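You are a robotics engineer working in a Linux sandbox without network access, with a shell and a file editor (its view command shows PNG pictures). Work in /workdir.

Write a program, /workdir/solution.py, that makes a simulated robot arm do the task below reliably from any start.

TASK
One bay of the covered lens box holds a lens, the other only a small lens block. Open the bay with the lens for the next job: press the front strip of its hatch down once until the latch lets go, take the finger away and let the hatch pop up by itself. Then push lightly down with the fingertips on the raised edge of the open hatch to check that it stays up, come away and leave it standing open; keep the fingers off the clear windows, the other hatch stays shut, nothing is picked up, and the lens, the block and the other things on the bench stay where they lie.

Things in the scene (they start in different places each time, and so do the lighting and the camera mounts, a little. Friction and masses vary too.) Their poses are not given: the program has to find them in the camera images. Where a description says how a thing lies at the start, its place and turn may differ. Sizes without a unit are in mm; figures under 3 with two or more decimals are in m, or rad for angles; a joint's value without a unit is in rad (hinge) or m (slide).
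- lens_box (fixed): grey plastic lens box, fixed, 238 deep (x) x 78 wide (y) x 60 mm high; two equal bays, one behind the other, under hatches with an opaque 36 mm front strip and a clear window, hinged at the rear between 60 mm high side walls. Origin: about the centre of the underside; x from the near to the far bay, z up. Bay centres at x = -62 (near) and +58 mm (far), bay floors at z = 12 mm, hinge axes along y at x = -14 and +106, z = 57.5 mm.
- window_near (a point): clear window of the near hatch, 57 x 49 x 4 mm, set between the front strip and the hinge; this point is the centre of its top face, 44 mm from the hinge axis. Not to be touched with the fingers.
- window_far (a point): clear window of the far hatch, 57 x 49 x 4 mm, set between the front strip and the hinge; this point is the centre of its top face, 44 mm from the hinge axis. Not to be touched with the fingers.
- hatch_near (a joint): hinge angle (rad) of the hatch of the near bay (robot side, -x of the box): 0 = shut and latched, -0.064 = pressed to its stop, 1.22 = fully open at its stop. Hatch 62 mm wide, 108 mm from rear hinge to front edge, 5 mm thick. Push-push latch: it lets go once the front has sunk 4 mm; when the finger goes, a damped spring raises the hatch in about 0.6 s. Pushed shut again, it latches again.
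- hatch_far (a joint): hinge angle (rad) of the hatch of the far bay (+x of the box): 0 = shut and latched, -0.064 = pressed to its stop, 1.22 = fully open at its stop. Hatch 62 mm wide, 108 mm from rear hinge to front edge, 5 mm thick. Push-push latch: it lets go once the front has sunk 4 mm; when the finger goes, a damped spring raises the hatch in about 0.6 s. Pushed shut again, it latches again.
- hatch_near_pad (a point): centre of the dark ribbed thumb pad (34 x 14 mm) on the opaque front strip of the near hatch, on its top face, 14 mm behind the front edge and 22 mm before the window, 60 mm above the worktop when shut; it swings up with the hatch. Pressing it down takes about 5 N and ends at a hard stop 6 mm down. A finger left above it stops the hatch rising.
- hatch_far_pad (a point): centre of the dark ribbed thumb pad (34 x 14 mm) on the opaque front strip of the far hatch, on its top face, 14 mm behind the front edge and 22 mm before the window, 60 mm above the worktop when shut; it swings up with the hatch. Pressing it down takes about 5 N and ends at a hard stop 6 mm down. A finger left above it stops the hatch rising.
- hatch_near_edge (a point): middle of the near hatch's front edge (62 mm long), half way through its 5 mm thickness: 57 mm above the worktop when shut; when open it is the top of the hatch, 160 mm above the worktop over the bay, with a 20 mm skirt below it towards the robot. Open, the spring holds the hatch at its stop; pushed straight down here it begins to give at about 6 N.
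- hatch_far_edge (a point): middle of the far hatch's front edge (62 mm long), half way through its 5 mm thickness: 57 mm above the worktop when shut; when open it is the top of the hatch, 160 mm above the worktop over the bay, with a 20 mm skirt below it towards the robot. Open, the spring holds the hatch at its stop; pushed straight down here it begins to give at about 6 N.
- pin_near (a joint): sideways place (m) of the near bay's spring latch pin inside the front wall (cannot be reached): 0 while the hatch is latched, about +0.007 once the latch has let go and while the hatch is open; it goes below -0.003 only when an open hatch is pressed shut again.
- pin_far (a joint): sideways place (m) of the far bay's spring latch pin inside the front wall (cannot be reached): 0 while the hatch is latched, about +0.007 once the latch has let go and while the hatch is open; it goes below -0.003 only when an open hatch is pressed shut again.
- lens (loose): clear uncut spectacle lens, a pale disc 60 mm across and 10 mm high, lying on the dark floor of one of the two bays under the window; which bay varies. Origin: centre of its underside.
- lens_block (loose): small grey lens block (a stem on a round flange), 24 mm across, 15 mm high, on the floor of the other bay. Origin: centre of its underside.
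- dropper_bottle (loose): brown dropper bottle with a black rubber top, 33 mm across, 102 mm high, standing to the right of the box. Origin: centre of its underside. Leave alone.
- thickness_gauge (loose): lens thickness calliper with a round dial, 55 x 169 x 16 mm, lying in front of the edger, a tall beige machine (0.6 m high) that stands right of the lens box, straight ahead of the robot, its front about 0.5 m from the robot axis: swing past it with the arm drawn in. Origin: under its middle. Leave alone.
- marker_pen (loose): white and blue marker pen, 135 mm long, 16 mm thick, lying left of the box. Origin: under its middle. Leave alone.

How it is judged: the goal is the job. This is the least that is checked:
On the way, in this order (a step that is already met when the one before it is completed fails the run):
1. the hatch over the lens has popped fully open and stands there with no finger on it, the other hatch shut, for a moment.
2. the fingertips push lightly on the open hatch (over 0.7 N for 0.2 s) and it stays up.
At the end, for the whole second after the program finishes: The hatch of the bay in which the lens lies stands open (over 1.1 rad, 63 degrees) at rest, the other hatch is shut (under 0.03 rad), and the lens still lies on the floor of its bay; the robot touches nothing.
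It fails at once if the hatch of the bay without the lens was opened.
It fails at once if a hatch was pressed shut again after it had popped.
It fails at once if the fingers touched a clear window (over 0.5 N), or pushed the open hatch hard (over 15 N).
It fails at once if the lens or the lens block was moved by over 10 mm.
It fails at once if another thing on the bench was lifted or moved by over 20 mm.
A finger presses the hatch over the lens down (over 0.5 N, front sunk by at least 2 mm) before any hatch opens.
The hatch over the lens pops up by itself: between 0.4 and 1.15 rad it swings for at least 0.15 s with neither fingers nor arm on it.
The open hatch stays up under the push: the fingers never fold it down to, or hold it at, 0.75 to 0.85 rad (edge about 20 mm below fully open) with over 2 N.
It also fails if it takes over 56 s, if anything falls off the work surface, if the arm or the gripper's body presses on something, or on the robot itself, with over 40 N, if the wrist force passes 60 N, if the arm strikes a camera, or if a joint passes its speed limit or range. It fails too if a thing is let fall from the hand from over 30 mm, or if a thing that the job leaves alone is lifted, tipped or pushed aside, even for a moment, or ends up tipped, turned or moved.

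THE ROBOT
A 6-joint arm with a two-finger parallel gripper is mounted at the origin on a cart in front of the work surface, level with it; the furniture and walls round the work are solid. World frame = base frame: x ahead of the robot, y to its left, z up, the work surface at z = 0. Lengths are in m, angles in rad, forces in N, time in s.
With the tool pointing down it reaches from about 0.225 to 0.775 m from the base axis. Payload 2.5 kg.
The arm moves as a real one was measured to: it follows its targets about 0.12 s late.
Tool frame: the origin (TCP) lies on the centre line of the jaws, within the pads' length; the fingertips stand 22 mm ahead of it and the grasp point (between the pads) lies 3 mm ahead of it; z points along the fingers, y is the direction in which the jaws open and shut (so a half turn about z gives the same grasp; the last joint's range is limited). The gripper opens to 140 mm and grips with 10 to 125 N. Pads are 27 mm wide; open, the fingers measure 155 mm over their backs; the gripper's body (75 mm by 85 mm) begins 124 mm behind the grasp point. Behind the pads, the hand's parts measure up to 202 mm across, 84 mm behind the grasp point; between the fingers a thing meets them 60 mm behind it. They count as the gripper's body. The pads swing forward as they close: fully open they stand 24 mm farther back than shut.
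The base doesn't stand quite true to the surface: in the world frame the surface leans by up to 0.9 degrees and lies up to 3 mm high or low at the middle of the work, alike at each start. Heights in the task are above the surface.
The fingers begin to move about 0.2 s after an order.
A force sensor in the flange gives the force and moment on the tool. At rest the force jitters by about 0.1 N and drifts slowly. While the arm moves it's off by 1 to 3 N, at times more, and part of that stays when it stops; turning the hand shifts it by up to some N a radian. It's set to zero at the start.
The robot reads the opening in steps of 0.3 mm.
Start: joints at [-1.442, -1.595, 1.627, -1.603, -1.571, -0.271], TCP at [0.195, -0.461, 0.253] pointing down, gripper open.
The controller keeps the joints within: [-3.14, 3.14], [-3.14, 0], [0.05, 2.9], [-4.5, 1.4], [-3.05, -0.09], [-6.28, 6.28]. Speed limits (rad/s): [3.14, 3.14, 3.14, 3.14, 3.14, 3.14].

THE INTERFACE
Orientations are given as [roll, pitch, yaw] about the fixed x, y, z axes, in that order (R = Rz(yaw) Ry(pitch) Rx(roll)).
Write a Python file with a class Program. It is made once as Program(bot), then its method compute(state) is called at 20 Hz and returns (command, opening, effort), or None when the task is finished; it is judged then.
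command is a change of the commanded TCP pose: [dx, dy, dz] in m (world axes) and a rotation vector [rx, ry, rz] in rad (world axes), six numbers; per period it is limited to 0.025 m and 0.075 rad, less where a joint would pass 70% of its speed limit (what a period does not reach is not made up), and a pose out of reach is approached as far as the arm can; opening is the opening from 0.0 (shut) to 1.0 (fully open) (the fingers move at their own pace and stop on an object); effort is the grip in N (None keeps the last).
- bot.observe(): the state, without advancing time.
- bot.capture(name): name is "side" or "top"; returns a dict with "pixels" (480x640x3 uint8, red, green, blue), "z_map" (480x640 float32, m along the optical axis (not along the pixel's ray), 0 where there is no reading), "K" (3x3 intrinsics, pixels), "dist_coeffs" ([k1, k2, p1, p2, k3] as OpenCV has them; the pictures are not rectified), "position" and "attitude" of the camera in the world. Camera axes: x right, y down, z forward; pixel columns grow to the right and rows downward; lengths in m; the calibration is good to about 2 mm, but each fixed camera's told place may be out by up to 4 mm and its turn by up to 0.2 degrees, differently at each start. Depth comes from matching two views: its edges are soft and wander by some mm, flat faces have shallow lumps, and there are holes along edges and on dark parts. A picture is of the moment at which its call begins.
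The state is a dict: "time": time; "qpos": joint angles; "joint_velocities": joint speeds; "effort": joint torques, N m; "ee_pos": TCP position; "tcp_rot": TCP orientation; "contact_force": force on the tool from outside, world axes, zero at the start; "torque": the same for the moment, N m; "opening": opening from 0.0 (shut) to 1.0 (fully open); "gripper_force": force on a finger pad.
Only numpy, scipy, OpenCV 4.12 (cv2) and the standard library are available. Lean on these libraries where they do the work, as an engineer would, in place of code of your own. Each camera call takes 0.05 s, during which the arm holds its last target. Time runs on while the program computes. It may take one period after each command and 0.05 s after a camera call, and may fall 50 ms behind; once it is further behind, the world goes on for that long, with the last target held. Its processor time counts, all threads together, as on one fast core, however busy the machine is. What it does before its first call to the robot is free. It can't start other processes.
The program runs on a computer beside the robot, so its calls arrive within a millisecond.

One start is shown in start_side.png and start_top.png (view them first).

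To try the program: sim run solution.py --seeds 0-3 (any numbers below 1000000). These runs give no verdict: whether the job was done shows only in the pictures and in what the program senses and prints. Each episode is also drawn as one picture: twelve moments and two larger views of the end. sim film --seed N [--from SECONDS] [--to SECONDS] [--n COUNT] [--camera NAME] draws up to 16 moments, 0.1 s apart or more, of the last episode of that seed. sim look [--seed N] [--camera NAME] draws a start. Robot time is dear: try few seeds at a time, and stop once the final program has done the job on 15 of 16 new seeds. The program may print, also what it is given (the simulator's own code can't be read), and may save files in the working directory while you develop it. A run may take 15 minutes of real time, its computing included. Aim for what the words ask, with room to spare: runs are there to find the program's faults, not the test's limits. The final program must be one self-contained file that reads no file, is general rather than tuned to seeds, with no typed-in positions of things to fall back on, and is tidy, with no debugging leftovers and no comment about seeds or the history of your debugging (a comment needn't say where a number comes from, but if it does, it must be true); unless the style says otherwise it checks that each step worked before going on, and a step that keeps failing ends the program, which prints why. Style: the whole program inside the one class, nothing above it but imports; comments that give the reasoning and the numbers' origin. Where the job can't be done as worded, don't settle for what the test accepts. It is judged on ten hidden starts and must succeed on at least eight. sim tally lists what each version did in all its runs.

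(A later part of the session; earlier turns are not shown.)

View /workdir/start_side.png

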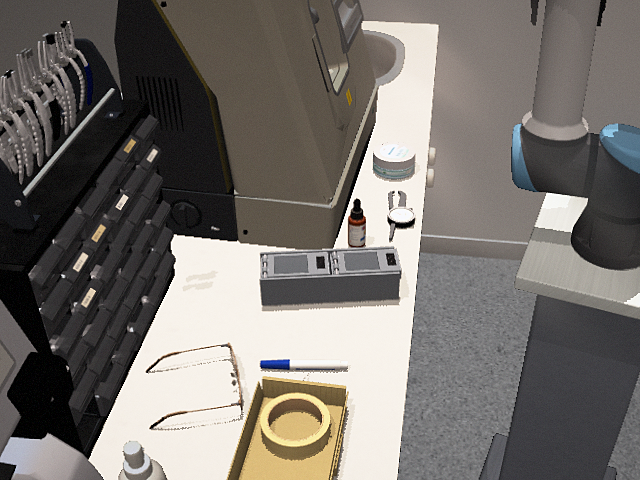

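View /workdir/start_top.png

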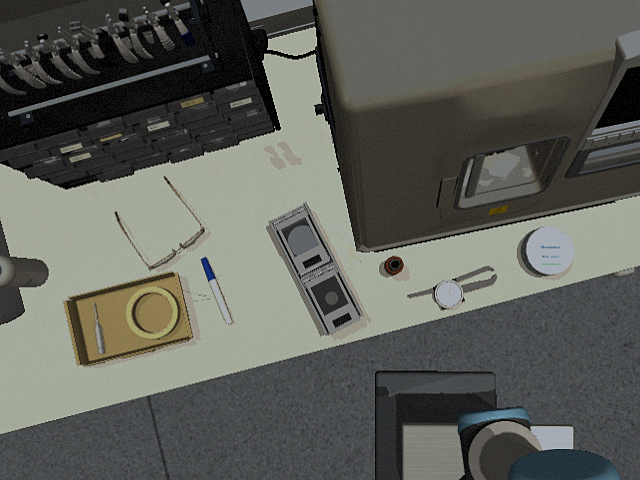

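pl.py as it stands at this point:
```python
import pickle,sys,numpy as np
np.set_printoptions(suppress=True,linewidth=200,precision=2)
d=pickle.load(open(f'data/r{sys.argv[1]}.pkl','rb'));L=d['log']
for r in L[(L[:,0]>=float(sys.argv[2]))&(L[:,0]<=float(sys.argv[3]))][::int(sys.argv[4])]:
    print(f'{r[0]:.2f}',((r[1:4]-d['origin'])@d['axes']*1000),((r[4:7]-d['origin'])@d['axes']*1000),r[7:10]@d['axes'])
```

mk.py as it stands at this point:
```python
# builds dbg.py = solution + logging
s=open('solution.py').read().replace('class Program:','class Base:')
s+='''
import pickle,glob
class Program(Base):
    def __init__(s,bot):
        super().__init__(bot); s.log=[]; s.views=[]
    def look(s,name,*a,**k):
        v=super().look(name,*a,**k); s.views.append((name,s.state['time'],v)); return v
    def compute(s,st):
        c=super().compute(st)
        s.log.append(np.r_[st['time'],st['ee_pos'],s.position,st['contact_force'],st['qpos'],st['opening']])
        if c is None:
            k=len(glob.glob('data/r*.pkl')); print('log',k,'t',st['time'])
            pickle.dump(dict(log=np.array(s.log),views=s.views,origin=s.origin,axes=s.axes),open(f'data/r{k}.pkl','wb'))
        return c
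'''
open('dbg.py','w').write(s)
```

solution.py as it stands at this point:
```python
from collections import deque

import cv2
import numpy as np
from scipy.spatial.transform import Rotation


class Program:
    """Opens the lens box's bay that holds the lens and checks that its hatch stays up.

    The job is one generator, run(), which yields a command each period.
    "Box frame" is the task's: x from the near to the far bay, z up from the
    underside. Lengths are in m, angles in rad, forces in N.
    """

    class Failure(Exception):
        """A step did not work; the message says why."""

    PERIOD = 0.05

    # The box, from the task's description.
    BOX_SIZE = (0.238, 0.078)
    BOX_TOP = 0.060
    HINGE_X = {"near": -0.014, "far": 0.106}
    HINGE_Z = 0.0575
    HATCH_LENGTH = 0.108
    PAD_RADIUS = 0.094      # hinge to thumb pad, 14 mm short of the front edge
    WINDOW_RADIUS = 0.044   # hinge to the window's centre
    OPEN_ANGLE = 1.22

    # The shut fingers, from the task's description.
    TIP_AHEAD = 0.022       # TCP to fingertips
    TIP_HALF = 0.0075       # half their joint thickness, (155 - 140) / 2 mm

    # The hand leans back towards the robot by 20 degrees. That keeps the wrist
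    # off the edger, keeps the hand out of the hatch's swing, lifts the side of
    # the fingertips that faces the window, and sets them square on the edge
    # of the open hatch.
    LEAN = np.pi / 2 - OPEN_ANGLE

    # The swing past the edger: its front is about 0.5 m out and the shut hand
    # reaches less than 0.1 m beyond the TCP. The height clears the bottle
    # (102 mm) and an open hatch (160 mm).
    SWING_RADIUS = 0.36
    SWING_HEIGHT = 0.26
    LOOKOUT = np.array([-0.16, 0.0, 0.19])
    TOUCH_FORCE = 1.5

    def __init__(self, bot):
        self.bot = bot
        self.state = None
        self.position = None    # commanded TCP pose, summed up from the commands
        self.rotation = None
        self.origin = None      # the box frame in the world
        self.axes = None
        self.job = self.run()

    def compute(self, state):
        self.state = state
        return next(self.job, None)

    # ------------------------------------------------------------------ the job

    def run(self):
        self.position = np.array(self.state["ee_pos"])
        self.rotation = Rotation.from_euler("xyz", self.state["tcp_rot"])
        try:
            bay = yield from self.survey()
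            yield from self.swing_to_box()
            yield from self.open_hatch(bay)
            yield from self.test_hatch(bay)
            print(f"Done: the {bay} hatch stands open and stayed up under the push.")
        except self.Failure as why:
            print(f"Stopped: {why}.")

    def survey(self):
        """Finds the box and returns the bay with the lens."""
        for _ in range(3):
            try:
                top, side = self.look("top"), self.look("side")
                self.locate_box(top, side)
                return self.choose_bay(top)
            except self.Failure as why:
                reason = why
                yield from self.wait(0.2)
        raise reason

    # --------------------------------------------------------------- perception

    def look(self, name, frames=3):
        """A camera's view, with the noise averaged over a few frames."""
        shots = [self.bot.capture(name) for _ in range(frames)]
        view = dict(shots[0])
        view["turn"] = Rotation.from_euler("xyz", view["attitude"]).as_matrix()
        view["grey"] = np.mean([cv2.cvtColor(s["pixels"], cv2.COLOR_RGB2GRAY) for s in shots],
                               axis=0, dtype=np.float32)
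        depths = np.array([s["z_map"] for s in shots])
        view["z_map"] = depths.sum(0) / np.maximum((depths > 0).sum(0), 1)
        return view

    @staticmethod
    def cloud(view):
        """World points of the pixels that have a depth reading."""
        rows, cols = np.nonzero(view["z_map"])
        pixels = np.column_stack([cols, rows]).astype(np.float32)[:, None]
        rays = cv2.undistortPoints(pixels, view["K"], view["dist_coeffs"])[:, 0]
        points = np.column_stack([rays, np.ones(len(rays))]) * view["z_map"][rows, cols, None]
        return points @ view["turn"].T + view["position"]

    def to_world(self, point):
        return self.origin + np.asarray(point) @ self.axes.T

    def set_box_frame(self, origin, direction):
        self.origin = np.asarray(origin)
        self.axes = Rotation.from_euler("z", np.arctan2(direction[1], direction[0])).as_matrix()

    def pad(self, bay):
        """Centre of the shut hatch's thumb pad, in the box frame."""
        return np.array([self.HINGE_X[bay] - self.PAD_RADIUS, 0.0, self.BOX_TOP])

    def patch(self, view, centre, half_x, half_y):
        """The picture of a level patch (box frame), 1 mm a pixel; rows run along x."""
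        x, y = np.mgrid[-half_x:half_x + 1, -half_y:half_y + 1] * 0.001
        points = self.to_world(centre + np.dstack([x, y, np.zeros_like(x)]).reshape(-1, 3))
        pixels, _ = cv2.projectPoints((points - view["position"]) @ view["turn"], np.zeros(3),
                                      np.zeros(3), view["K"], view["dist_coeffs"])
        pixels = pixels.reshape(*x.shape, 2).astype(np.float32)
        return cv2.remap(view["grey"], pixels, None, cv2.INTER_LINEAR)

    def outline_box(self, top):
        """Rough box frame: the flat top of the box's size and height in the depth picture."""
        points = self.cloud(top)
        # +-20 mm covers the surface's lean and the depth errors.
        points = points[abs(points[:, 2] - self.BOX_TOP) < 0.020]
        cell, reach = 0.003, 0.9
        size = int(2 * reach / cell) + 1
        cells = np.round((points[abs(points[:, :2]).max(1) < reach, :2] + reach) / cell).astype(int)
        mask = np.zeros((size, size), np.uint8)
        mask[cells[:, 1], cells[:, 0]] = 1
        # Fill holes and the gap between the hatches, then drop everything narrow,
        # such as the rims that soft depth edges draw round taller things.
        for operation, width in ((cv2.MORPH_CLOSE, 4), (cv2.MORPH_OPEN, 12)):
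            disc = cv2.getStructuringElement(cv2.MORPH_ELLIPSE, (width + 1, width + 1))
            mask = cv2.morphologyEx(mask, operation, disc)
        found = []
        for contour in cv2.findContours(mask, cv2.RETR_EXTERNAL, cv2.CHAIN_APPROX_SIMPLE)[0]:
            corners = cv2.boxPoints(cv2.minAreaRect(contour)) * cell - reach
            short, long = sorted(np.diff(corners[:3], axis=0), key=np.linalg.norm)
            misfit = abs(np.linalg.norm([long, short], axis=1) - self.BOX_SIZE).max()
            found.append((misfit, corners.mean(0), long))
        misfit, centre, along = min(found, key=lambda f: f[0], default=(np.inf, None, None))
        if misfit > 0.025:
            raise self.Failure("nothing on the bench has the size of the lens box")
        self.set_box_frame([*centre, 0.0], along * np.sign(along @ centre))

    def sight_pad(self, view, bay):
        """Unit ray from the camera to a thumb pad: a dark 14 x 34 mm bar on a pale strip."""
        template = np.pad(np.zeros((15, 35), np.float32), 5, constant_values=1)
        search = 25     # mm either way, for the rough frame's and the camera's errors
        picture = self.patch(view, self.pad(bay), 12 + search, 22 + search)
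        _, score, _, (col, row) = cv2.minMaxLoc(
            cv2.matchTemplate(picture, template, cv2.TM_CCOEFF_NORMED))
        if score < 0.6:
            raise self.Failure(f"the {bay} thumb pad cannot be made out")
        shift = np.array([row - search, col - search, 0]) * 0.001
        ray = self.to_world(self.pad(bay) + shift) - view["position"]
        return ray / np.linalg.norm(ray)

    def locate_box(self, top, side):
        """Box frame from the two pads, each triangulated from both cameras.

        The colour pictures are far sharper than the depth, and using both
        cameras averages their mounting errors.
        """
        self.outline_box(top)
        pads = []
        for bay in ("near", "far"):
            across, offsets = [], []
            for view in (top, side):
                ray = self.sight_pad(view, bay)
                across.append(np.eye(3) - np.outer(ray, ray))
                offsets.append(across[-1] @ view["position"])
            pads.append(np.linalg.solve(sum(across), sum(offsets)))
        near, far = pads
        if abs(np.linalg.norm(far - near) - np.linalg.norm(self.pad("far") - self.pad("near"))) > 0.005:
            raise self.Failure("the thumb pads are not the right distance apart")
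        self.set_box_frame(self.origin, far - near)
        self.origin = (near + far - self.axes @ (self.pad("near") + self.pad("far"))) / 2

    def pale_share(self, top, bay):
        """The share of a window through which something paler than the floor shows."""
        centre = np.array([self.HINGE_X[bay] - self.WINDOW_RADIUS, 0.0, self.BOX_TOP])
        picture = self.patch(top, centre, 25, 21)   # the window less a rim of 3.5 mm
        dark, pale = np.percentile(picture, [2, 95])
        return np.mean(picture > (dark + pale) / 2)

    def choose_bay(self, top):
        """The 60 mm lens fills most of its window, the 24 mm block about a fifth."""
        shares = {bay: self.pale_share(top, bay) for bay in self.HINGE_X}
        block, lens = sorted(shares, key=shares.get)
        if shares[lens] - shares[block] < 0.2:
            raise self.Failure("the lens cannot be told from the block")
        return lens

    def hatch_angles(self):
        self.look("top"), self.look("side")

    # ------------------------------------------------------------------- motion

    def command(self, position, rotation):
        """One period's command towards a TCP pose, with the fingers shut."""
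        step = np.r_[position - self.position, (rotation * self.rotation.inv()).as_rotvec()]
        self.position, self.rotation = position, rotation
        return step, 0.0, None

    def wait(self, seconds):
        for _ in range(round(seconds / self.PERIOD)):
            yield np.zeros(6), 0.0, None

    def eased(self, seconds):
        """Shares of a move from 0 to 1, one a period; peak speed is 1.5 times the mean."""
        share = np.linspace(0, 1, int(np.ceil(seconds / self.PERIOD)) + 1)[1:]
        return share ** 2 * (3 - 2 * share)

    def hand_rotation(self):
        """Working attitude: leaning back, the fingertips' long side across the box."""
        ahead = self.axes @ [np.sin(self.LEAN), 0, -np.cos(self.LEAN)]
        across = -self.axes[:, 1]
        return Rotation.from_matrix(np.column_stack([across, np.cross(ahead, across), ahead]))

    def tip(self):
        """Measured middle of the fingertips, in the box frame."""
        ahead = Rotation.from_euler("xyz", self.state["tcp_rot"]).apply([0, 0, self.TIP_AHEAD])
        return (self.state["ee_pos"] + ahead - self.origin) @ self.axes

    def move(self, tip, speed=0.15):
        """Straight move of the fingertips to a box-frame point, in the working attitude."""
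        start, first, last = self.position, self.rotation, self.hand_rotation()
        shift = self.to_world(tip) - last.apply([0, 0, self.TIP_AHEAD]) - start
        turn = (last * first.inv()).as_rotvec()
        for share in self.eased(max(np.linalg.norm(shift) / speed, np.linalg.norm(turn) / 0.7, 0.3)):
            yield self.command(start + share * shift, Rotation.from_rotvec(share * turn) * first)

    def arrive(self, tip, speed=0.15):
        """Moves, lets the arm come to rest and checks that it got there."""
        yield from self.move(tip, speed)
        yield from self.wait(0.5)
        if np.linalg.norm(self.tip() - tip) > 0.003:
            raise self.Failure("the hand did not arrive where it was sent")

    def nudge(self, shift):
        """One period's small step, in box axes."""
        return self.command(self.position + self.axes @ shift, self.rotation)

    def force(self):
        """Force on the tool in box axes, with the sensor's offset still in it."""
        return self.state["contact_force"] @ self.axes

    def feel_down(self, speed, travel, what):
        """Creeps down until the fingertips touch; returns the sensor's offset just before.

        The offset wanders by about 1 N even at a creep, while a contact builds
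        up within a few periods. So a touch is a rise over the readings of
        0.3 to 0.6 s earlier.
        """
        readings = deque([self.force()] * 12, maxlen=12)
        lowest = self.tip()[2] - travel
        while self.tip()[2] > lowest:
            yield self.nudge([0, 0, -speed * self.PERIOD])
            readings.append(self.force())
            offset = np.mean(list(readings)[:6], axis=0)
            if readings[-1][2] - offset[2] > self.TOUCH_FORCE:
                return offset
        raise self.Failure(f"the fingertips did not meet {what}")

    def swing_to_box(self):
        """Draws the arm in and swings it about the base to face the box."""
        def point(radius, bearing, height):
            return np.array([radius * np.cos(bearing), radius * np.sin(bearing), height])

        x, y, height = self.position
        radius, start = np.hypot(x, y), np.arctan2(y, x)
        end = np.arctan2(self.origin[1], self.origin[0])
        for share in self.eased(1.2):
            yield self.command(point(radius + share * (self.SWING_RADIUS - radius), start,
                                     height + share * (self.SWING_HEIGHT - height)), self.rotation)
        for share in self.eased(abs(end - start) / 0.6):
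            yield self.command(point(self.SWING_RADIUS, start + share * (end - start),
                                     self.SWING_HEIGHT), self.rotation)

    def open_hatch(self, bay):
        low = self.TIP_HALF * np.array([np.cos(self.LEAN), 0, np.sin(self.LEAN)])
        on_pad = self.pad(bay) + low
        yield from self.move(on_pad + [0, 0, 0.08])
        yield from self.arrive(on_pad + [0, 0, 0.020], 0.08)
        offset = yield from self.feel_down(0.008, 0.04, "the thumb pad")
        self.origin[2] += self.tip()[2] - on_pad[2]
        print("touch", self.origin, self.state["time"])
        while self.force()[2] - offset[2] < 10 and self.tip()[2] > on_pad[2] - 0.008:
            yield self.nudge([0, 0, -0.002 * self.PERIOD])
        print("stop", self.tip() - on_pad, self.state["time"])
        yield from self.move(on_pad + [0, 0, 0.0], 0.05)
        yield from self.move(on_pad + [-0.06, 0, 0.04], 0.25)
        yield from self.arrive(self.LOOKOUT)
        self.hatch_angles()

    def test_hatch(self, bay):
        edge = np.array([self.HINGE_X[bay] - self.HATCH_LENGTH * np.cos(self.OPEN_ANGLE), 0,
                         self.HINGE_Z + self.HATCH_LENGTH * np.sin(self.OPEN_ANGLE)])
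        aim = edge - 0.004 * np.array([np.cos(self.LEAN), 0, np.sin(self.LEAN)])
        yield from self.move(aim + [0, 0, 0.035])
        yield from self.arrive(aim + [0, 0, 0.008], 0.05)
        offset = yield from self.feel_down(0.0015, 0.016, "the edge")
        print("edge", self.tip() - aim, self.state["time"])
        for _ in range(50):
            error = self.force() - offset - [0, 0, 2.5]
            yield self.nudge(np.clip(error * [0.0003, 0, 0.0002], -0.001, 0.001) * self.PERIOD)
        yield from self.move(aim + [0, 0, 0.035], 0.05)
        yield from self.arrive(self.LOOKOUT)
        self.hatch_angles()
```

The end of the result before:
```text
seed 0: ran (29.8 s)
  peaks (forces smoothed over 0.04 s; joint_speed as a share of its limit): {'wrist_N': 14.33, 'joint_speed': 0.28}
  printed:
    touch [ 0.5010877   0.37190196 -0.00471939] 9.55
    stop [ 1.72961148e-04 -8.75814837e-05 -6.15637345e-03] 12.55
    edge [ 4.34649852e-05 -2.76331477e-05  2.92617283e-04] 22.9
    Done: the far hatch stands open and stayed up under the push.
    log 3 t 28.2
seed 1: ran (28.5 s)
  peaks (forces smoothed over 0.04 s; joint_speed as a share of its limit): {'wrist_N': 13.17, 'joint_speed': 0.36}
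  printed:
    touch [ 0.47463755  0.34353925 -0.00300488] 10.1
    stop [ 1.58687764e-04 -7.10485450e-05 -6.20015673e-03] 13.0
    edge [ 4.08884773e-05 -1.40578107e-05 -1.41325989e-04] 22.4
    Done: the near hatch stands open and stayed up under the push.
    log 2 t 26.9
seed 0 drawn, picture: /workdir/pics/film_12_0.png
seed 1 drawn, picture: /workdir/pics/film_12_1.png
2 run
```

```bash
cd /workdir; python pl.py 2 22.1 25.2 3; python pl.py 3 22.6 25.6 3; cat > vw.py <<'E'
import pickle,sys,numpy as np,cv2,solution
rows=[]
for k in sys.argv[1:]:
    d=pickle.load(open(f'data/r{k}.pkl','rb'));p=solution.Program(None);p.origin,p.axes=d['origin'],d['axes']
    row=[]
    for n,t,v in d['views'][2:4]:
        a=p.patch(v,np.array([0,0,.06]),200,100).T.astype('uint8');a=cv2.cvtColor(cv2.resize(a,(802,402)),cv2.COLOR_GRAY2BGR)
        P=(p.cloud(v)-p.origin)@p.axes;P=P[(abs(P[:,1])<.025)]
        im=np.zeros((450,802,3),'uint8')
        for x,y,z in P: cv2.circle(im,(int(400+x*2000),int(440-z*2000)),0,(255,255,255))
        for h in(-.014,.106): cv2.line(im,(int(400+h*2000),440-115),(int(400+(h-.037)*2000),440-318),(0,0,255))
        row.append(np.vstack([a,im]))
    rows.append(np.hstack(row))
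cv2.imwrite('t.png',np.vstack(rows))
E
python vw.py 2 3
```

View /workdir/t.png

View /workdir/pics/film_12_1.png

```text
22.10 [-62.43  -0.   178.42] [-62.43   0.   178.18] [0.06 0.12 0.58]
22.25 [-62.44   0.   178.19] [-62.43   0.   177.96] [ 0.1  -0.03  0.55]
22.40 [-62.39  -0.01 178.07] [-62.45   0.   177.8 ] [-1.41  0.43  2.77]
22.55 [-62.39  -0.02 178.04] [-62.55   0.   177.82] [-2.06  0.31  3.83]
22.70 [-62.44  -0.03 178.04] [-62.61  -0.   177.83] [-1.01  0.19  2.91]
22.85 [-62.47  -0.05 178.05] [-62.62  -0.   177.81] [-0.18 -0.15  2.37]
23.00 [-62.47  -0.05 178.05] [-62.62  -0.   177.8 ] [-0.2   0.07  2.68]
23.15 [-62.48  -0.05 178.03] [-62.63  -0.   177.79] [-0.35  0.27  3.02]
23.30 [-62.48  -0.06 178.03] [-62.64  -0.   177.78] [0.02 0.22 2.74]
23.45 [-62.48  -0.06 178.03] [-62.64  -0.   177.77] [0.06 0.26 2.96]
23.60 [-62.49  -0.05 178.03] [-62.64  -0.   177.77] [-0.05  0.07  2.97]
23.75 [-62.48  -0.05 178.03] [-62.64  -0.   177.76] [0.03 0.2  2.95]
23.90 [-62.49  -0.06 178.02] [-62.65  -0.   177.76] [-0.04 -0.07  2.99]
24.05 [-62.49  -0.06 178.02] [-62.64  -0.   177.76] [-0.19  0.09  2.95]
24.20 [-62.48  -0.05 178.03] [-62.65  -0.   177.76] [-0.02  0.11  3.08]
24.35 [-62.49  -0.06 178.02] [-62.65  -0.   177.76] [-0.09  0.09  3.38]
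24.50 [-62.49  -0.07 178.02] [-62.65  -0.   177.75] [0.05 0.23 2.85]
24.65 [-62.49  -0.06 178.02] [-62.65  -0.   177.75] [-0.    0.3   2.97]
24.80 [-62.49  -0.06 178.03] [-62.65  -0.   177.75] [-0.04  0.25  2.96]
24.95 [-62.49  -0.06 178.03] [-62.64  -0.   179.47] [0.06 0.18 2.81]
25.10 [-62.71   0.02 179.62] [-62.59  -0.   186.94] [ 1.    0.06 -0.05]
22.60 [ 57.56   0.   178.81] [ 57.57  -0.   178.56] [-0.92  1.82  1.1 ]
22.75 [ 57.57   0.   178.59] [ 57.57  -0.   178.33] [-0.76  1.49  0.7 ]
22.90 [ 57.61  -0.03 178.5 ] [ 57.55   0.   178.18] [-2.05  1.77  2.96]
23.05 [ 57.61  -0.02 178.48] [ 57.47   0.   178.18] [-2.71  1.79  3.94]
23.20 [ 57.56  -0.03 178.46] [ 57.41   0.   178.18] [-1.96  1.75  3.27]
23.35 [ 57.53  -0.05 178.46] [ 57.39   0.   178.16] [-1.29  1.58  2.99]
23.50 [ 57.52  -0.06 178.46] [ 57.37   0.   178.14] [-1.13  1.44  2.98]
23.65 [ 57.51  -0.06 178.46] [ 57.35   0.   178.13] [-1.41  1.29  3.03]
23.80 [ 57.5   -0.06 178.45] [ 57.33   0.   178.11] [-1.16  1.4   3.13]
23.95 [ 57.49  -0.06 178.44] [ 57.33  -0.   178.09] [-0.95  1.32  2.96]
24.10 [ 57.49  -0.06 178.45] [ 57.31   0.   178.08] [-1.16  1.3   3.04]
24.25 [ 57.48  -0.07 178.43] [ 57.31  -0.   178.07] [-0.91  1.3   3.24]
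24.40 [ 57.49  -0.09 178.44] [ 57.3   -0.   178.05] [-1.11  1.18  3.11]
24.55 [ 57.48  -0.08 178.42] [ 57.29   0.   178.04] [-0.97  1.08  3.09]
24.70 [ 57.47  -0.08 178.42] [ 57.28  -0.   178.03] [-1.1   1.39  3.13]
24.85 [ 57.47  -0.09 178.42] [ 57.27  -0.   178.02] [-1.14  1.36  3.34]
25.00 [ 57.47  -0.07 178.42] [ 57.26  -0.   178.01] [-1.06  1.47  3.37]
25.15 [ 57.46  -0.08 178.43] [ 57.25  -0.   178.  ] [-0.94  1.29  3.21]
25.30 [ 57.46  -0.08 178.42] [ 57.25  -0.   178.  ] [-0.91  1.27  3.36]
25.45 [ 57.46  -0.08 178.43] [ 57.26  -0.   179.71] [-0.79  1.31  3.21]
25.60 [ 57.19   0.02 179.84] [ 57.33  -0.   187.12] [-1.24  0.83  0.38]
```

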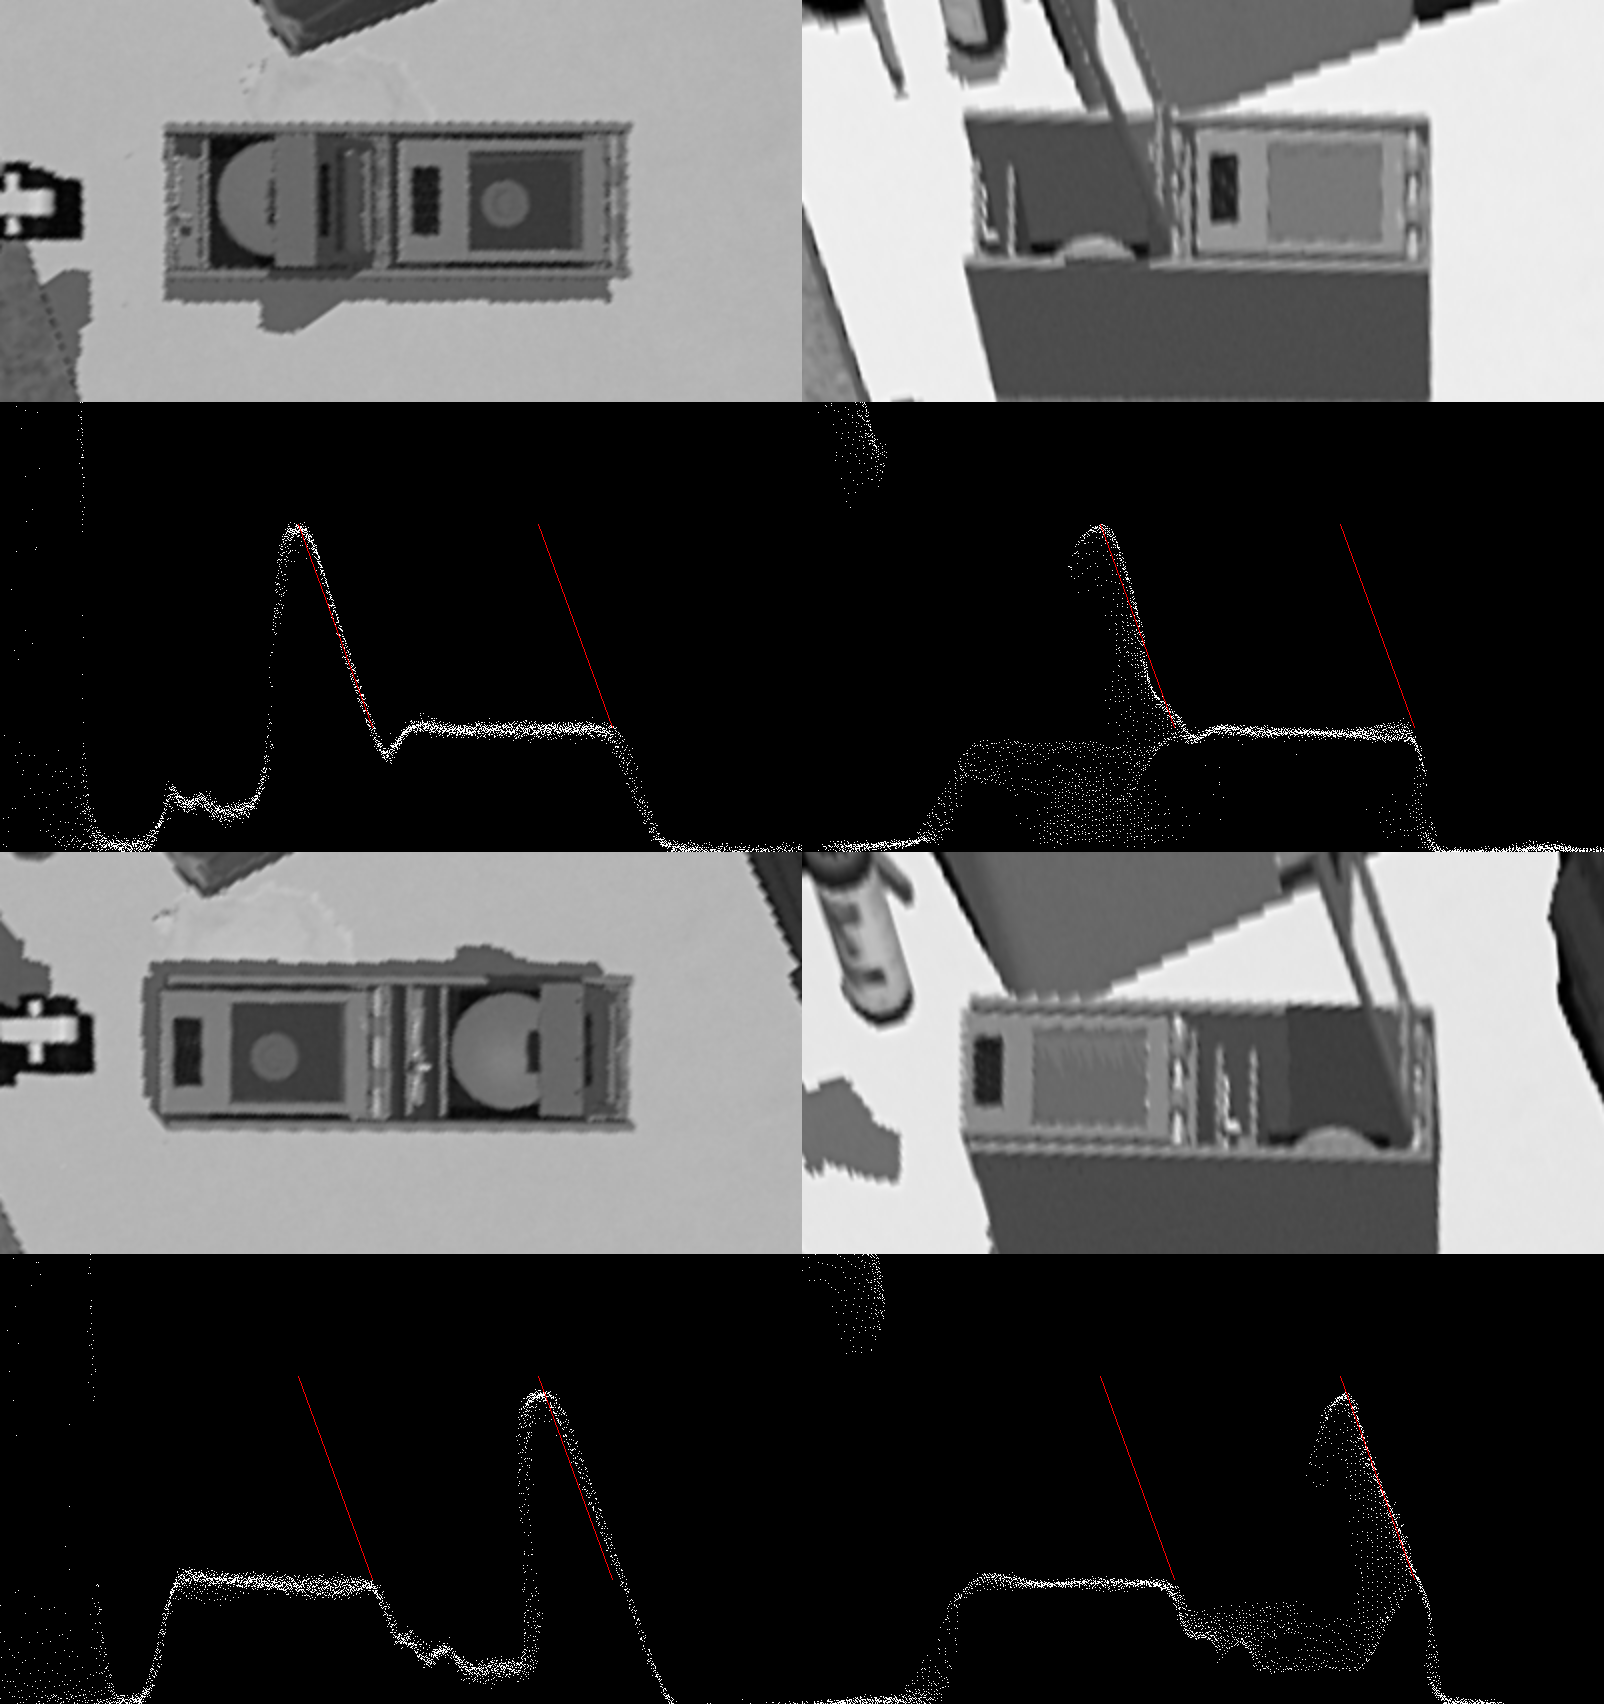

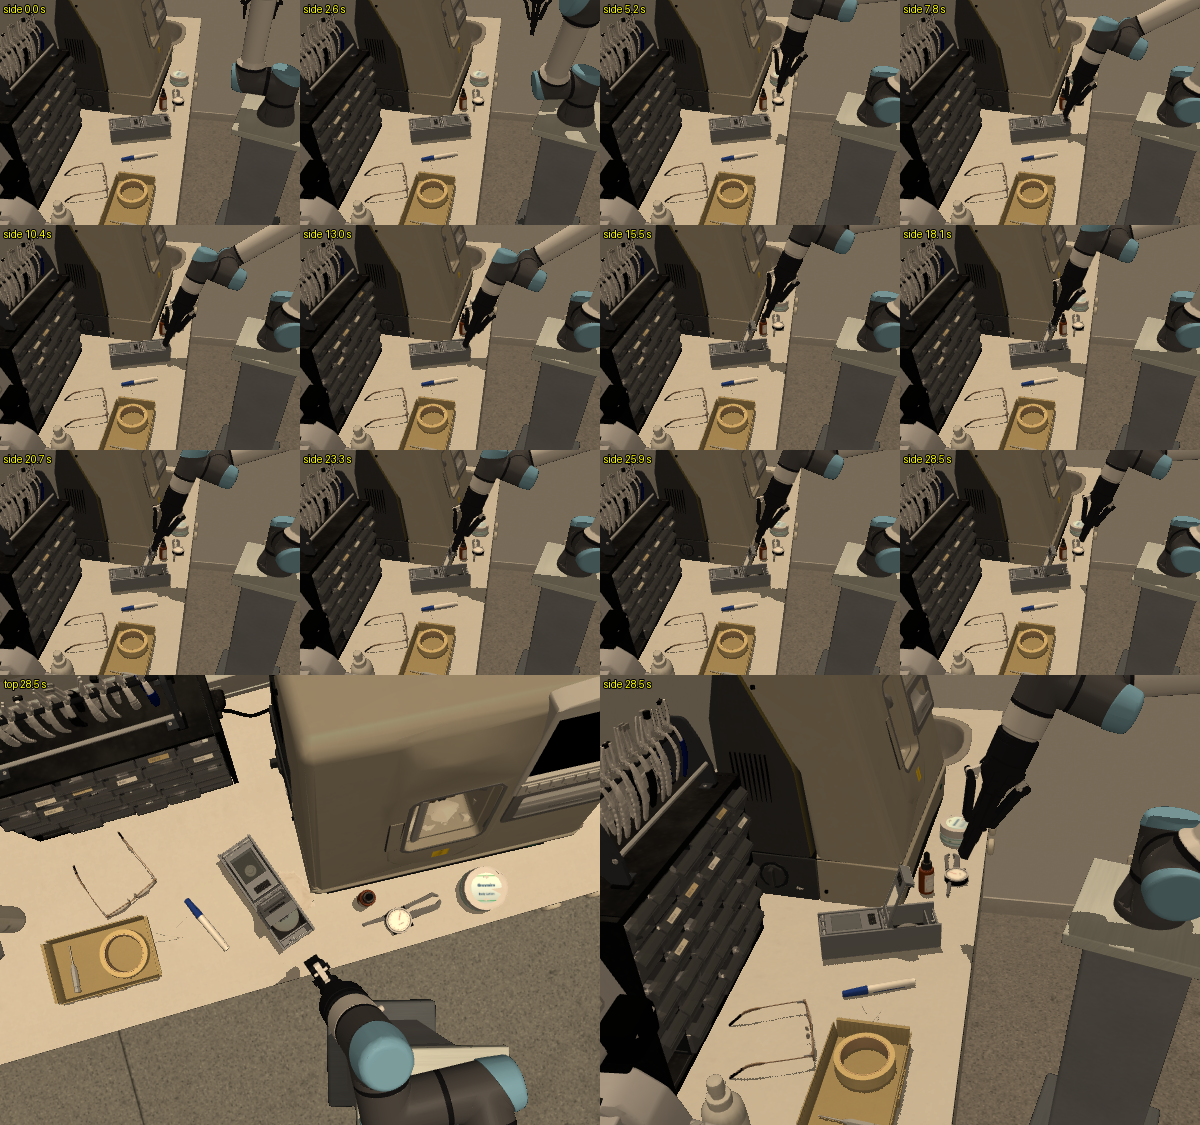

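```bash
cd /workdir; cat > solution.py <<'E'
from collections import deque

import cv2
import numpy as np
from scipy.spatial.transform import Rotation


class Program:
    """Opens the lens box's bay that holds the lens and checks that its hatch stays up.

    The job is one generator, run(), which yields a command each period.
    "Box frame" is the task's: x from the near to the far bay, z up from the
    underside. Lengths are in m, angles in rad, forces in N.
    """

    class Failure(Exception):
        """A step did not work; the message says why."""

    PERIOD = 0.05
    ATTEMPTS = 2            # of each step; a second try at each still fits the 56 s

    # The box, from the task's description.
    BOX_SIZE = (0.238, 0.078)
    BOX_TOP = 0.060
    HINGE_X = {"near": -0.014, "far": 0.106}
    HINGE_Z = 0.0575
    HATCH_LENGTH = 0.108
    PAD_RADIUS = 0.094      # hinge to thumb pad, 14 mm short of the front edge
    PAD_TRAVEL = 0.006      # down to the hard stop
    WINDOW_RADIUS = 0.044   # hinge to the window's centre
    OPEN_ANGLE = 1.22

    # The shut fingers, from the task's description.
    TIP_AHEAD = 0.022       # TCP to fingertips
    TIP_HALF = 0.0075       # half the thickness of the pair, (155 - 140) / 2 mm

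    # The hand leans back towards the robot by 20 degrees. That keeps the wrist
    # off the edger, keeps the hand out of the hatch's swing, lifts the side of
    # the fingertips that faces the window, and sets them square on the edge
    # of the open hatch.
    LEAN = np.pi / 2 - OPEN_ANGLE
    # Box-frame direction across the fingertips' face, from its low to its high side.
    UP_FACE = np.array([np.cos(LEAN), 0.0, np.sin(LEAN)])

    # The swing past the edger: its front is about 0.5 m out and the hand reaches
    # at most 0.1 m beyond the TCP. The height is well over the bottle's 102 mm.
    SWING_RADIUS = 0.36
    SWING_HEIGHT = 0.26
    # Box-frame place for the fingertips from which both cameras see both
    # hatches: 40 mm before the box and 30 mm higher than an open hatch.
    LOOKOUT = np.array([-0.16, 0.0, 0.19])

    TOUCH_FORCE = 2.0       # twice the sensor's wander at a creep
    STOP_FORCE = 10.0       # twice what it takes to sink the pad: only the stop gives this
    PUSH_FORCE = 2.5        # well over the 0.7 N asked, well under the 6 N at which the hatch gives

    def __init__(self, bot):
        self.bot = bot
        self.state = None
        self.position = None    # commanded TCP pose, summed up from the commands
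        self.rotation = None
        self.origin = None      # the box frame in the world
        self.axes = None
        self.job = self.run()

    def compute(self, state):
        self.state = state
        return next(self.job, None)

    # ------------------------------------------------------------------ the job

    def run(self):
        self.position = np.array(self.state["ee_pos"])
        self.rotation = Rotation.from_euler("xyz", self.state["tcp_rot"])
        at_box = False
        try:
            bay = yield from self.survey()
            yield from self.swing_to_box()
            at_box = True
            yield from self.open_hatch(bay)
            yield from self.test_hatch(bay)
            print(f"Done: the {bay} hatch stands open and stayed up under the push.")
        except self.Failure as why:
            print(f"Stopped: {why}.")
            if at_box:      # do not end leaning on anything
                yield from self.move(self.tip() + [0, 0, 0.04], 0.05)
                yield from self.move(self.LOOKOUT)
                yield from self.wait(0.5)

    def survey(self):
        """Finds the box and returns the bay with the lens."""
        for _ in range(self.ATTEMPTS):
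            try:
                top, side = self.look("top"), self.look("side")
                self.locate_box(top, side)
                return self.choose_bay(top)
            except self.Failure as why:
                reason = why
                yield from self.wait(0.2)
        raise reason

    def swing_to_box(self):
        """Draws the arm in and swings it about the base to face the box; the fingers shut meanwhile."""
        def point(radius, bearing, height):
            return np.array([radius * np.cos(bearing), radius * np.sin(bearing), height])

        x, y, height = self.position
        radius, start = np.hypot(x, y), np.arctan2(y, x)
        end = np.arctan2(self.origin[1], self.origin[0])
        for share in self.eased(1.2):
            yield self.command(point(radius + share * (self.SWING_RADIUS - radius), start,
                                     height + share * (self.SWING_HEIGHT - height)), self.rotation)
        for share in self.eased(abs(end - start) / 0.6):     # 0.6 rad/s on average
            yield self.command(point(self.SWING_RADIUS, start + share * (end - start),
                                     self.SWING_HEIGHT), self.rotation)
        if self.state["opening"] > 0.03:
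            raise self.Failure("the fingers did not shut")

    def open_hatch(self, bay):
        """Presses the pad, and again only if the cameras show the hatch still shut."""
        for _ in range(self.ATTEMPTS):
            yield from self.press_pad(bay)
            yield from self.arrive(self.LOOKOUT)
            if self.stands_open(bay):
                return
        raise self.Failure(f"the latch of the {bay} hatch does not let go")

    def press_pad(self, bay):
        """Presses the pad down to its stop, well past the latch's release, and gets out of the way."""
        # The low side of the leaning fingertips lands on the middle of the pad.
        on_pad = self.pad(bay) + self.TIP_HALF * self.UP_FACE
        # The cameras give the height only to about 10 mm: search twice that either way.
        yield from self.move(on_pad + [0, 0, 0.08])
        yield from self.arrive(on_pad + [0, 0, 0.02], 0.08)
        offset = yield from self.feel_down(0.008, 0.04, "the thumb pad")

        # At 2 mm/s the arm's lag adds only a few N once the stop is met.
        touched = self.tip()[2]
        while self.force()[2] - offset[2] < self.STOP_FORCE:
            if touched - self.tip()[2] > 2 * self.PAD_TRAVEL:
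                raise self.Failure("the thumb pad has no stop where it should")
            yield self.nudge([0, 0, -0.002 * self.PERIOD])
        if touched - self.tip()[2] > self.PAD_TRAVEL / 2:
            # The stop gives the box's height far better than the cameras do.
            self.origin[2] += self.tip()[2] + self.PAD_TRAVEL - on_pad[2]

        # Ease the pad up to level, then whisk the fingers off its front, away
        # from the window and out of the hatch's arc, so that it swings by itself.
        yield from self.move(self.tip() + [0, 0, self.PAD_TRAVEL], 0.05)
        yield from self.move(self.tip() + [-0.06, 0, 0.045], 0.25)

    def test_hatch(self, bay):
        """Pushes on the open hatch, comes away and sees that it still stands."""
        for _ in range(self.ATTEMPTS):
            pushed = yield from self.push_edge(bay)
            yield from self.arrive(self.LOOKOUT)
            if not self.stands_open(bay):
                raise self.Failure(f"the {bay} hatch did not stay up")
            if pushed:
                return
        raise self.Failure("no steady push on the open hatch could be felt")

    def push_edge(self, bay):
        """One light push straight down on the raised edge; returns whether it was held."""
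        edge = np.array([self.HINGE_X[bay] - self.HATCH_LENGTH * np.cos(self.OPEN_ANGLE), 0.0,
                         self.HINGE_Z + self.HATCH_LENGTH * np.sin(self.OPEN_ANGLE)])
        # 4 mm towards the skirt the fingertips still cover the edge, and a camera
        # error puts them on the skirt rather than behind the hatch, by the window.
        aim = edge - 0.004 * self.UP_FACE
        yield from self.move(aim + [0, 0, 0.035])
        yield from self.arrive(aim + [0, 0, 0.008], 0.05)
        # The contact is stiff (measured: about 10 N/mm), so meet it slowly.
        offset = yield from self.feel_down(0.0015, 0.016, "the open hatch's edge")

        # Leaning fingers flex forwards under load, which would prop the hatch
        # against its stop; so the force along x is steered to zero. The gains
        # (m/s per N) settle in about half a second, slow beside the arm's lag.
        touched, felt = self.tip()[2], []
        for _ in range(round(2.0 / self.PERIOD)):
            felt.append(self.force() - offset)
            speed = (felt[-1] - [0, 0, self.PUSH_FORCE]) * [0.0003, 0, 0.0002]
            yield self.nudge(np.clip(speed, -0.001, 0.001) * self.PERIOD)
        sunk = touched - self.tip()[2]
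        yield from self.move(aim + [0, 0, 0.035], 0.05)
        # A hatch that stays up carries the force through the second half without sinking.
        return np.mean(felt[len(felt) // 2:], axis=0)[2] > 0.7 * self.PUSH_FORCE and sunk < 0.001

    # --------------------------------------------------------------- perception

    def look(self, name, frames=3):
        """A camera's view, with the noise averaged over a few frames."""
        shots = [self.bot.capture(name) for _ in range(frames)]
        view = dict(shots[0])
        view["turn"] = Rotation.from_euler("xyz", view["attitude"]).as_matrix()
        view["grey"] = np.mean([cv2.cvtColor(s["pixels"], cv2.COLOR_RGB2GRAY) for s in shots],
                               axis=0, dtype=np.float32)
        depths = np.array([s["z_map"] for s in shots])
        view["z_map"] = depths.sum(0) / np.maximum((depths > 0).sum(0), 1)
        return view

    @staticmethod
    def cloud(view):
        """World points of the pixels that have a depth reading."""
        rows, cols = np.nonzero(view["z_map"])
        pixels = np.column_stack([cols, rows]).astype(np.float32)[:, None]
        rays = cv2.undistortPoints(pixels, view["K"], view["dist_coeffs"])[:, 0]
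        points = np.column_stack([rays, np.ones(len(rays))]) * view["z_map"][rows, cols, None]
        return points @ view["turn"].T + view["position"]

    def set_box_frame(self, origin, direction):
        self.origin = np.array(origin)
        self.axes = Rotation.from_euler("z", np.arctan2(direction[1], direction[0])).as_matrix()

    def to_world(self, points):
        return self.origin + points @ self.axes.T

    def to_box(self, points):
        return (points - self.origin) @ self.axes

    def pad(self, bay):
        """Centre of the shut hatch's thumb pad, in the box frame."""
        return np.array([self.HINGE_X[bay] - self.PAD_RADIUS, 0.0, self.BOX_TOP])

    def patch(self, view, centre, half_x, half_y):
        """The picture of a level patch in the box frame, 1 mm a pixel; the row number grows with x."""
        x, y = np.mgrid[-half_x:half_x + 1, -half_y:half_y + 1] * 0.001
        points = self.to_world(centre + np.dstack([x, y, np.zeros_like(x)]).reshape(-1, 3))
        pixels, _ = cv2.projectPoints((points - view["position"]) @ view["turn"], np.zeros(3),
                                      np.zeros(3), view["K"], view["dist_coeffs"])
        pixels = pixels.reshape(*x.shape, 2).astype(np.float32)
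        return cv2.remap(view["grey"], pixels, None, cv2.INTER_LINEAR)

    def outline_box(self, top):
        """Rough box frame: the flat top of the box's size and height in the depth picture."""
        points = self.cloud(top)
        # +-20 mm covers the surface's lean and the depth errors.
        points = points[abs(points[:, 2] - self.BOX_TOP) < 0.020]
        cell, reach = 0.003, 0.9    # a floor plan of all that the arm can reach
        size = round(2 * reach / cell) + 1
        cells = np.round((points[abs(points[:, :2]).max(1) < reach, :2] + reach) / cell).astype(int)
        mask = np.zeros((size, size), np.uint8)
        mask[cells[:, 1], cells[:, 0]] = 1
        # Fill holes and the gap between the hatches, then drop everything under half
        # the box's width, such as the rims that soft depth edges draw round taller things.
        for operation, width in ((cv2.MORPH_CLOSE, 5), (cv2.MORPH_OPEN, 13)):
            disc = cv2.getStructuringElement(cv2.MORPH_ELLIPSE, (width, width))
            mask = cv2.morphologyEx(mask, operation, disc)
        found = []
        for contour in cv2.findContours(mask, cv2.RETR_EXTERNAL, cv2.CHAIN_APPROX_SIMPLE)[0]:
            corners = cv2.boxPoints(cv2.minAreaRect(contour)) * cell - reach
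            short, long = sorted(np.diff(corners[:3], axis=0), key=np.linalg.norm)
            misfit = abs(np.linalg.norm([long, short], axis=1) - self.BOX_SIZE).max()
            found.append((misfit, corners.mean(0), long))
        misfit, centre, along = min(found, key=lambda f: f[0], default=(np.inf, None, None))
        if misfit > 0.030:
            raise self.Failure("nothing on the bench has the size of the lens box")
        # The box's x axis points away from the robot.
        self.set_box_frame([*centre, 0.0], along * np.sign(along @ centre))

    def sight_pad(self, view, bay):
        """Unit ray from the camera to a thumb pad: a dark 14 x 34 mm bar on a paler strip."""
        template = np.pad(np.zeros((15, 35), np.float32), 5, constant_values=1)
        search = 25     # mm either way, for the rough frame's and the camera's errors
        picture = self.patch(view, self.pad(bay), *(np.array(template.shape) // 2 + search))
        _, score, _, (col, row) = cv2.minMaxLoc(
            cv2.matchTemplate(picture, template, cv2.TM_CCOEFF_NORMED))
        if score < 0.6:     # a pad in plain view scores about 0.9
            raise self.Failure(f"the {bay} thumb pad cannot be made out")
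        shift = np.array([row - search, col - search, 0]) * 0.001
        ray = self.to_world(self.pad(bay) + shift) - view["position"]
        return ray / np.linalg.norm(ray)

    def locate_box(self, top, side):
        """Box frame from the two pads, each triangulated from both cameras.

        The colour pictures are far sharper than the depth, and using both
        cameras averages their mounting errors along the box, where it matters most.
        """
        self.outline_box(top)
        pads = []
        for bay in ("near", "far"):
            # The point nearest to both rays, by least squares.
            rays = [self.sight_pad(view, bay) for view in (top, side)]
            a, b = (np.eye(3) - np.outer(ray, ray) for ray in rays)
            pads.append(np.linalg.solve(a + b, a @ top["position"] + b @ side["position"]))
        near, far = pads
        if abs(np.linalg.norm(far - near) - (self.HINGE_X["far"] - self.HINGE_X["near"])) > 0.005:
            raise self.Failure("the thumb pads are not the right distance apart")
        self.set_box_frame((near + far) / 2, far - near)
        self.origin -= self.axes @ (self.pad("near") + self.pad("far")) / 2

    def pale_share(self, top, bay):
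        """The share of a window through which something paler than the floor shows.

        The threshold comes from the window itself, so the lighting does not matter.
        """
        centre = np.array([self.HINGE_X[bay] - self.WINDOW_RADIUS, 0.0, self.BOX_TOP])
        picture = self.patch(top, centre, 25, 21)   # the window less a rim of 3.5 mm
        dark, pale = np.percentile(picture, [2, 95])
        return np.mean(picture > (dark + pale) / 2)

    def choose_bay(self, top):
        """The 60 mm lens fills most of its window, the 24 mm block about a fifth."""
        shares = {bay: self.pale_share(top, bay) for bay in self.HINGE_X}
        block, lens = sorted(shares, key=shares.get)
        if shares[lens] - shares[block] < 0.2:
            raise self.Failure("the lens cannot be told from the block")
        return lens

    def hatch_angle(self, points, bay):
        """A hatch's angle from the highest box-frame points over its bay; 0 if none stand out."""
        ahead = self.HINGE_X[bay] - points[:, 0]
        over = (ahead > 0.010) & (ahead < 0.100) & (abs(points[:, 1]) < 0.022)
        if over.sum() < 100:
            raise self.Failure(f"the cameras cannot see the {bay} hatch")
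        ahead, height = ahead[over], points[over, 2]
        crest = height >= np.percentile(height, 97)
        if np.median(height[crest]) < self.BOX_TOP + 0.020:     # within the depth errors
            return 0.0
        return np.arctan2(np.median(height[crest]) - self.HINGE_Z, np.median(ahead[crest]))

    def stands_open(self, bay):
        """True if the bay's hatch is open, False if it is shut; anything else ends the job."""
        points = self.to_box(np.vstack([self.cloud(self.look(name)) for name in ("top", "side")]))
        angles = {name: self.hatch_angle(points, name) for name in self.HINGE_X}
        angle = angles.pop(bay)
        if any(angles.values()):
            raise self.Failure("the other hatch is not shut")
        # A camera error of 8 mm at the edge is 0.08 rad; allow twice that.
        if 0 < angle < self.OPEN_ANGLE - 0.16:
            raise self.Failure(f"the {bay} hatch stands only part open, at {angle:.2f} rad")
        return angle > 0

    # --------------------------------------------------------- motion and touch

    def command(self, position, rotation):
        """One period's command to a TCP pose, with the fingers shut."""
        step = np.r_[position - self.position, (rotation * self.rotation.inv()).as_rotvec()]
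        self.position, self.rotation = position, rotation
        return step, 0.0, None

    def nudge(self, shift):
        """One period's small step, in box axes."""
        return self.command(self.position + self.axes @ shift, self.rotation)

    def wait(self, seconds):
        for _ in range(round(seconds / self.PERIOD)):
            yield self.command(self.position, self.rotation)

    def eased(self, seconds):
        """Shares of a move from 0 to 1, one a period; the peak speed is 1.5 times the mean."""
        share = np.linspace(0, 1, int(np.ceil(seconds / self.PERIOD)) + 1)[1:]
        return share ** 2 * (3 - 2 * share)

    def hand_rotation(self):
        """Working attitude: leaning back, the fingertips' long side across the box."""
        across, ahead = [0, -1, 0], [np.sin(self.LEAN), 0, -np.cos(self.LEAN)]
        return Rotation.from_matrix(self.axes @ np.column_stack([across, -self.UP_FACE, ahead]))

    def tip(self):
        """Measured middle of the fingertips, in the box frame."""
        ahead = Rotation.from_euler("xyz", self.state["tcp_rot"]).apply([0, 0, self.TIP_AHEAD])
        return self.to_box(self.state["ee_pos"] + ahead)

    def force(self):
        """Force on the tool in box axes, with the sensor's offset still in it."""
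        return self.state["contact_force"] @ self.axes

    def move(self, tip, speed=0.15):
        """Straight move of the fingertips to a box-frame point, ending in the working attitude.

        The speeds keep every step within the controller's limits, so none is cut short.
        """
        start, first, last = self.position, self.rotation, self.hand_rotation()
        shift = self.to_world(tip) - last.apply([0, 0, self.TIP_AHEAD]) - start
        turn = (last * first.inv()).as_rotvec()
        for share in self.eased(max(np.linalg.norm(shift) / speed, np.linalg.norm(turn) / 0.7, 0.3)):
            yield self.command(start + share * shift, Rotation.from_rotvec(share * turn) * first)

    def arrive(self, tip, speed=0.15):
        """Moves, lets the arm come to rest and checks that it got there."""
        yield from self.move(tip, speed)
        yield from self.wait(0.5)
        if np.linalg.norm(self.tip() - tip) > 0.003:
            raise self.Failure("the hand did not arrive where it was sent")

    def feel_down(self, speed, travel, what):
        """Creeps down until the fingertips touch; returns the sensor's offset just before.

        The offset wanders by about 1 N even at a creep, while a contact builds
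        up within a few periods. So a touch is a rise over the readings of
        0.3 to 0.55 s earlier.
        """
        readings = deque([self.force()] * 12, maxlen=12)
        for _ in range(round(travel / speed / self.PERIOD)):
            yield self.nudge([0, 0, -speed * self.PERIOD])
            readings.append(self.force())
            offset = np.mean(list(readings)[:6], axis=0)
            if readings[-1][2] - offset[2] > self.TOUCH_FORCE:
                return offset
            # A soft contact could load up too slowly to count as a touch.
            if readings[-1][2] > self.STOP_FORCE:
                break
        raise self.Failure(f"the fingertips did not meet {what} where it was seen")
E
python - <<'E'
s=open('mk.py').read()
s=s.replace("    def compute(s,st):","""    def hatch_angle(s,P,b):
        a=super().hatch_angle(P,b); s.notes.append(f'{b}={a:.2f}'); return a
    def pale_share(s,t,b):
        a=super().pale_share(t,b); s.notes.append(f'share_{b}={a:.2f}'); return a
    def feel_down(s,*a):
        o=yield from super().feel_down(*a); s.marks.append((s.state['time'],o,s.tip())); s.notes.append(f"touch t={s.state['time']:.1f} z={s.tip()[2]*1000:.1f}"); return o
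    def compute(s,st):""").replace("s.views=[]","s.views=[]; s.notes=[]; s.marks=[]").replace("print('log',k,'t',st['time'])","k=int(abs(s.origin[0]*1e6));print('log',k,'t',st['time'],*s.notes)").replace("views=s.views,","views=s.views,marks=s.marks,")
open('mk.py','w').write(s)
E
python mk.py; rm data/r*; sim run dbg.py --seeds 4-7
```

```text
seed 4: ran (17.3 s)
  peaks (forces smoothed over 0.04 s; joint_speed as a share of its limit): {'wrist_N': 13.44, 'joint_speed': 0.33}
  printed:
    Stopped: the other hatch is not shut.
    log 494425 t 16.0 share_near=0.87 share_far=0.20 touch t=9.5 z=63.6 near=1.19 far=1.52
seed 5: ran (30.05 s)
  peaks (forces smoothed over 0.04 s; joint_speed as a share of its limit): {'wrist_N': 13.49, 'joint_speed': 0.28}
  printed:
    Done: the far hatch stands open and stayed up under the push.
    log 460411 t 28.45 share_near=0.20 share_far=0.80 touch t=10.2 z=60.5 near=0.00 far=1.19 touch t=23.6 z=157.6 near=0.00 far=1.20
seed 6: ran (30.35 s)
  peaks (forces smoothed over 0.04 s; joint_speed as a share of its limit): {'wrist_N': 14.26, 'joint_speed': 0.28}
  printed:
    Done: the far hatch stands open and stayed up under the push.
    log 526445 t 28.75 share_near=0.20 share_far=0.75 touch t=10.4 z=62.7 near=0.00 far=1.22 touch t=23.9 z=157.8 near=0.00 far=1.19
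seed 7: ran (17.35 s)
  peaks (forces smoothed over 0.04 s; joint_speed as a share of its limit): {'wrist_N': 12.97, 'joint_speed': 0.35}
  printed:
    Stopped: the other hatch is not shut.
    log 457334 t 16.05 share_near=0.92 share_far=0.22 touch t=9.6 z=63.5 near=1.19 far=1.55
seed 4 drawn, picture: /workdir/pics/film_16_4.png
seed 5 drawn, picture: /workdir/pics/film_16_5.png
seed 6 drawn, picture: /workdir/pics/film_16_6.png
seed 7 drawn, picture: /workdir/pics/film_16_7.png
4 run
```

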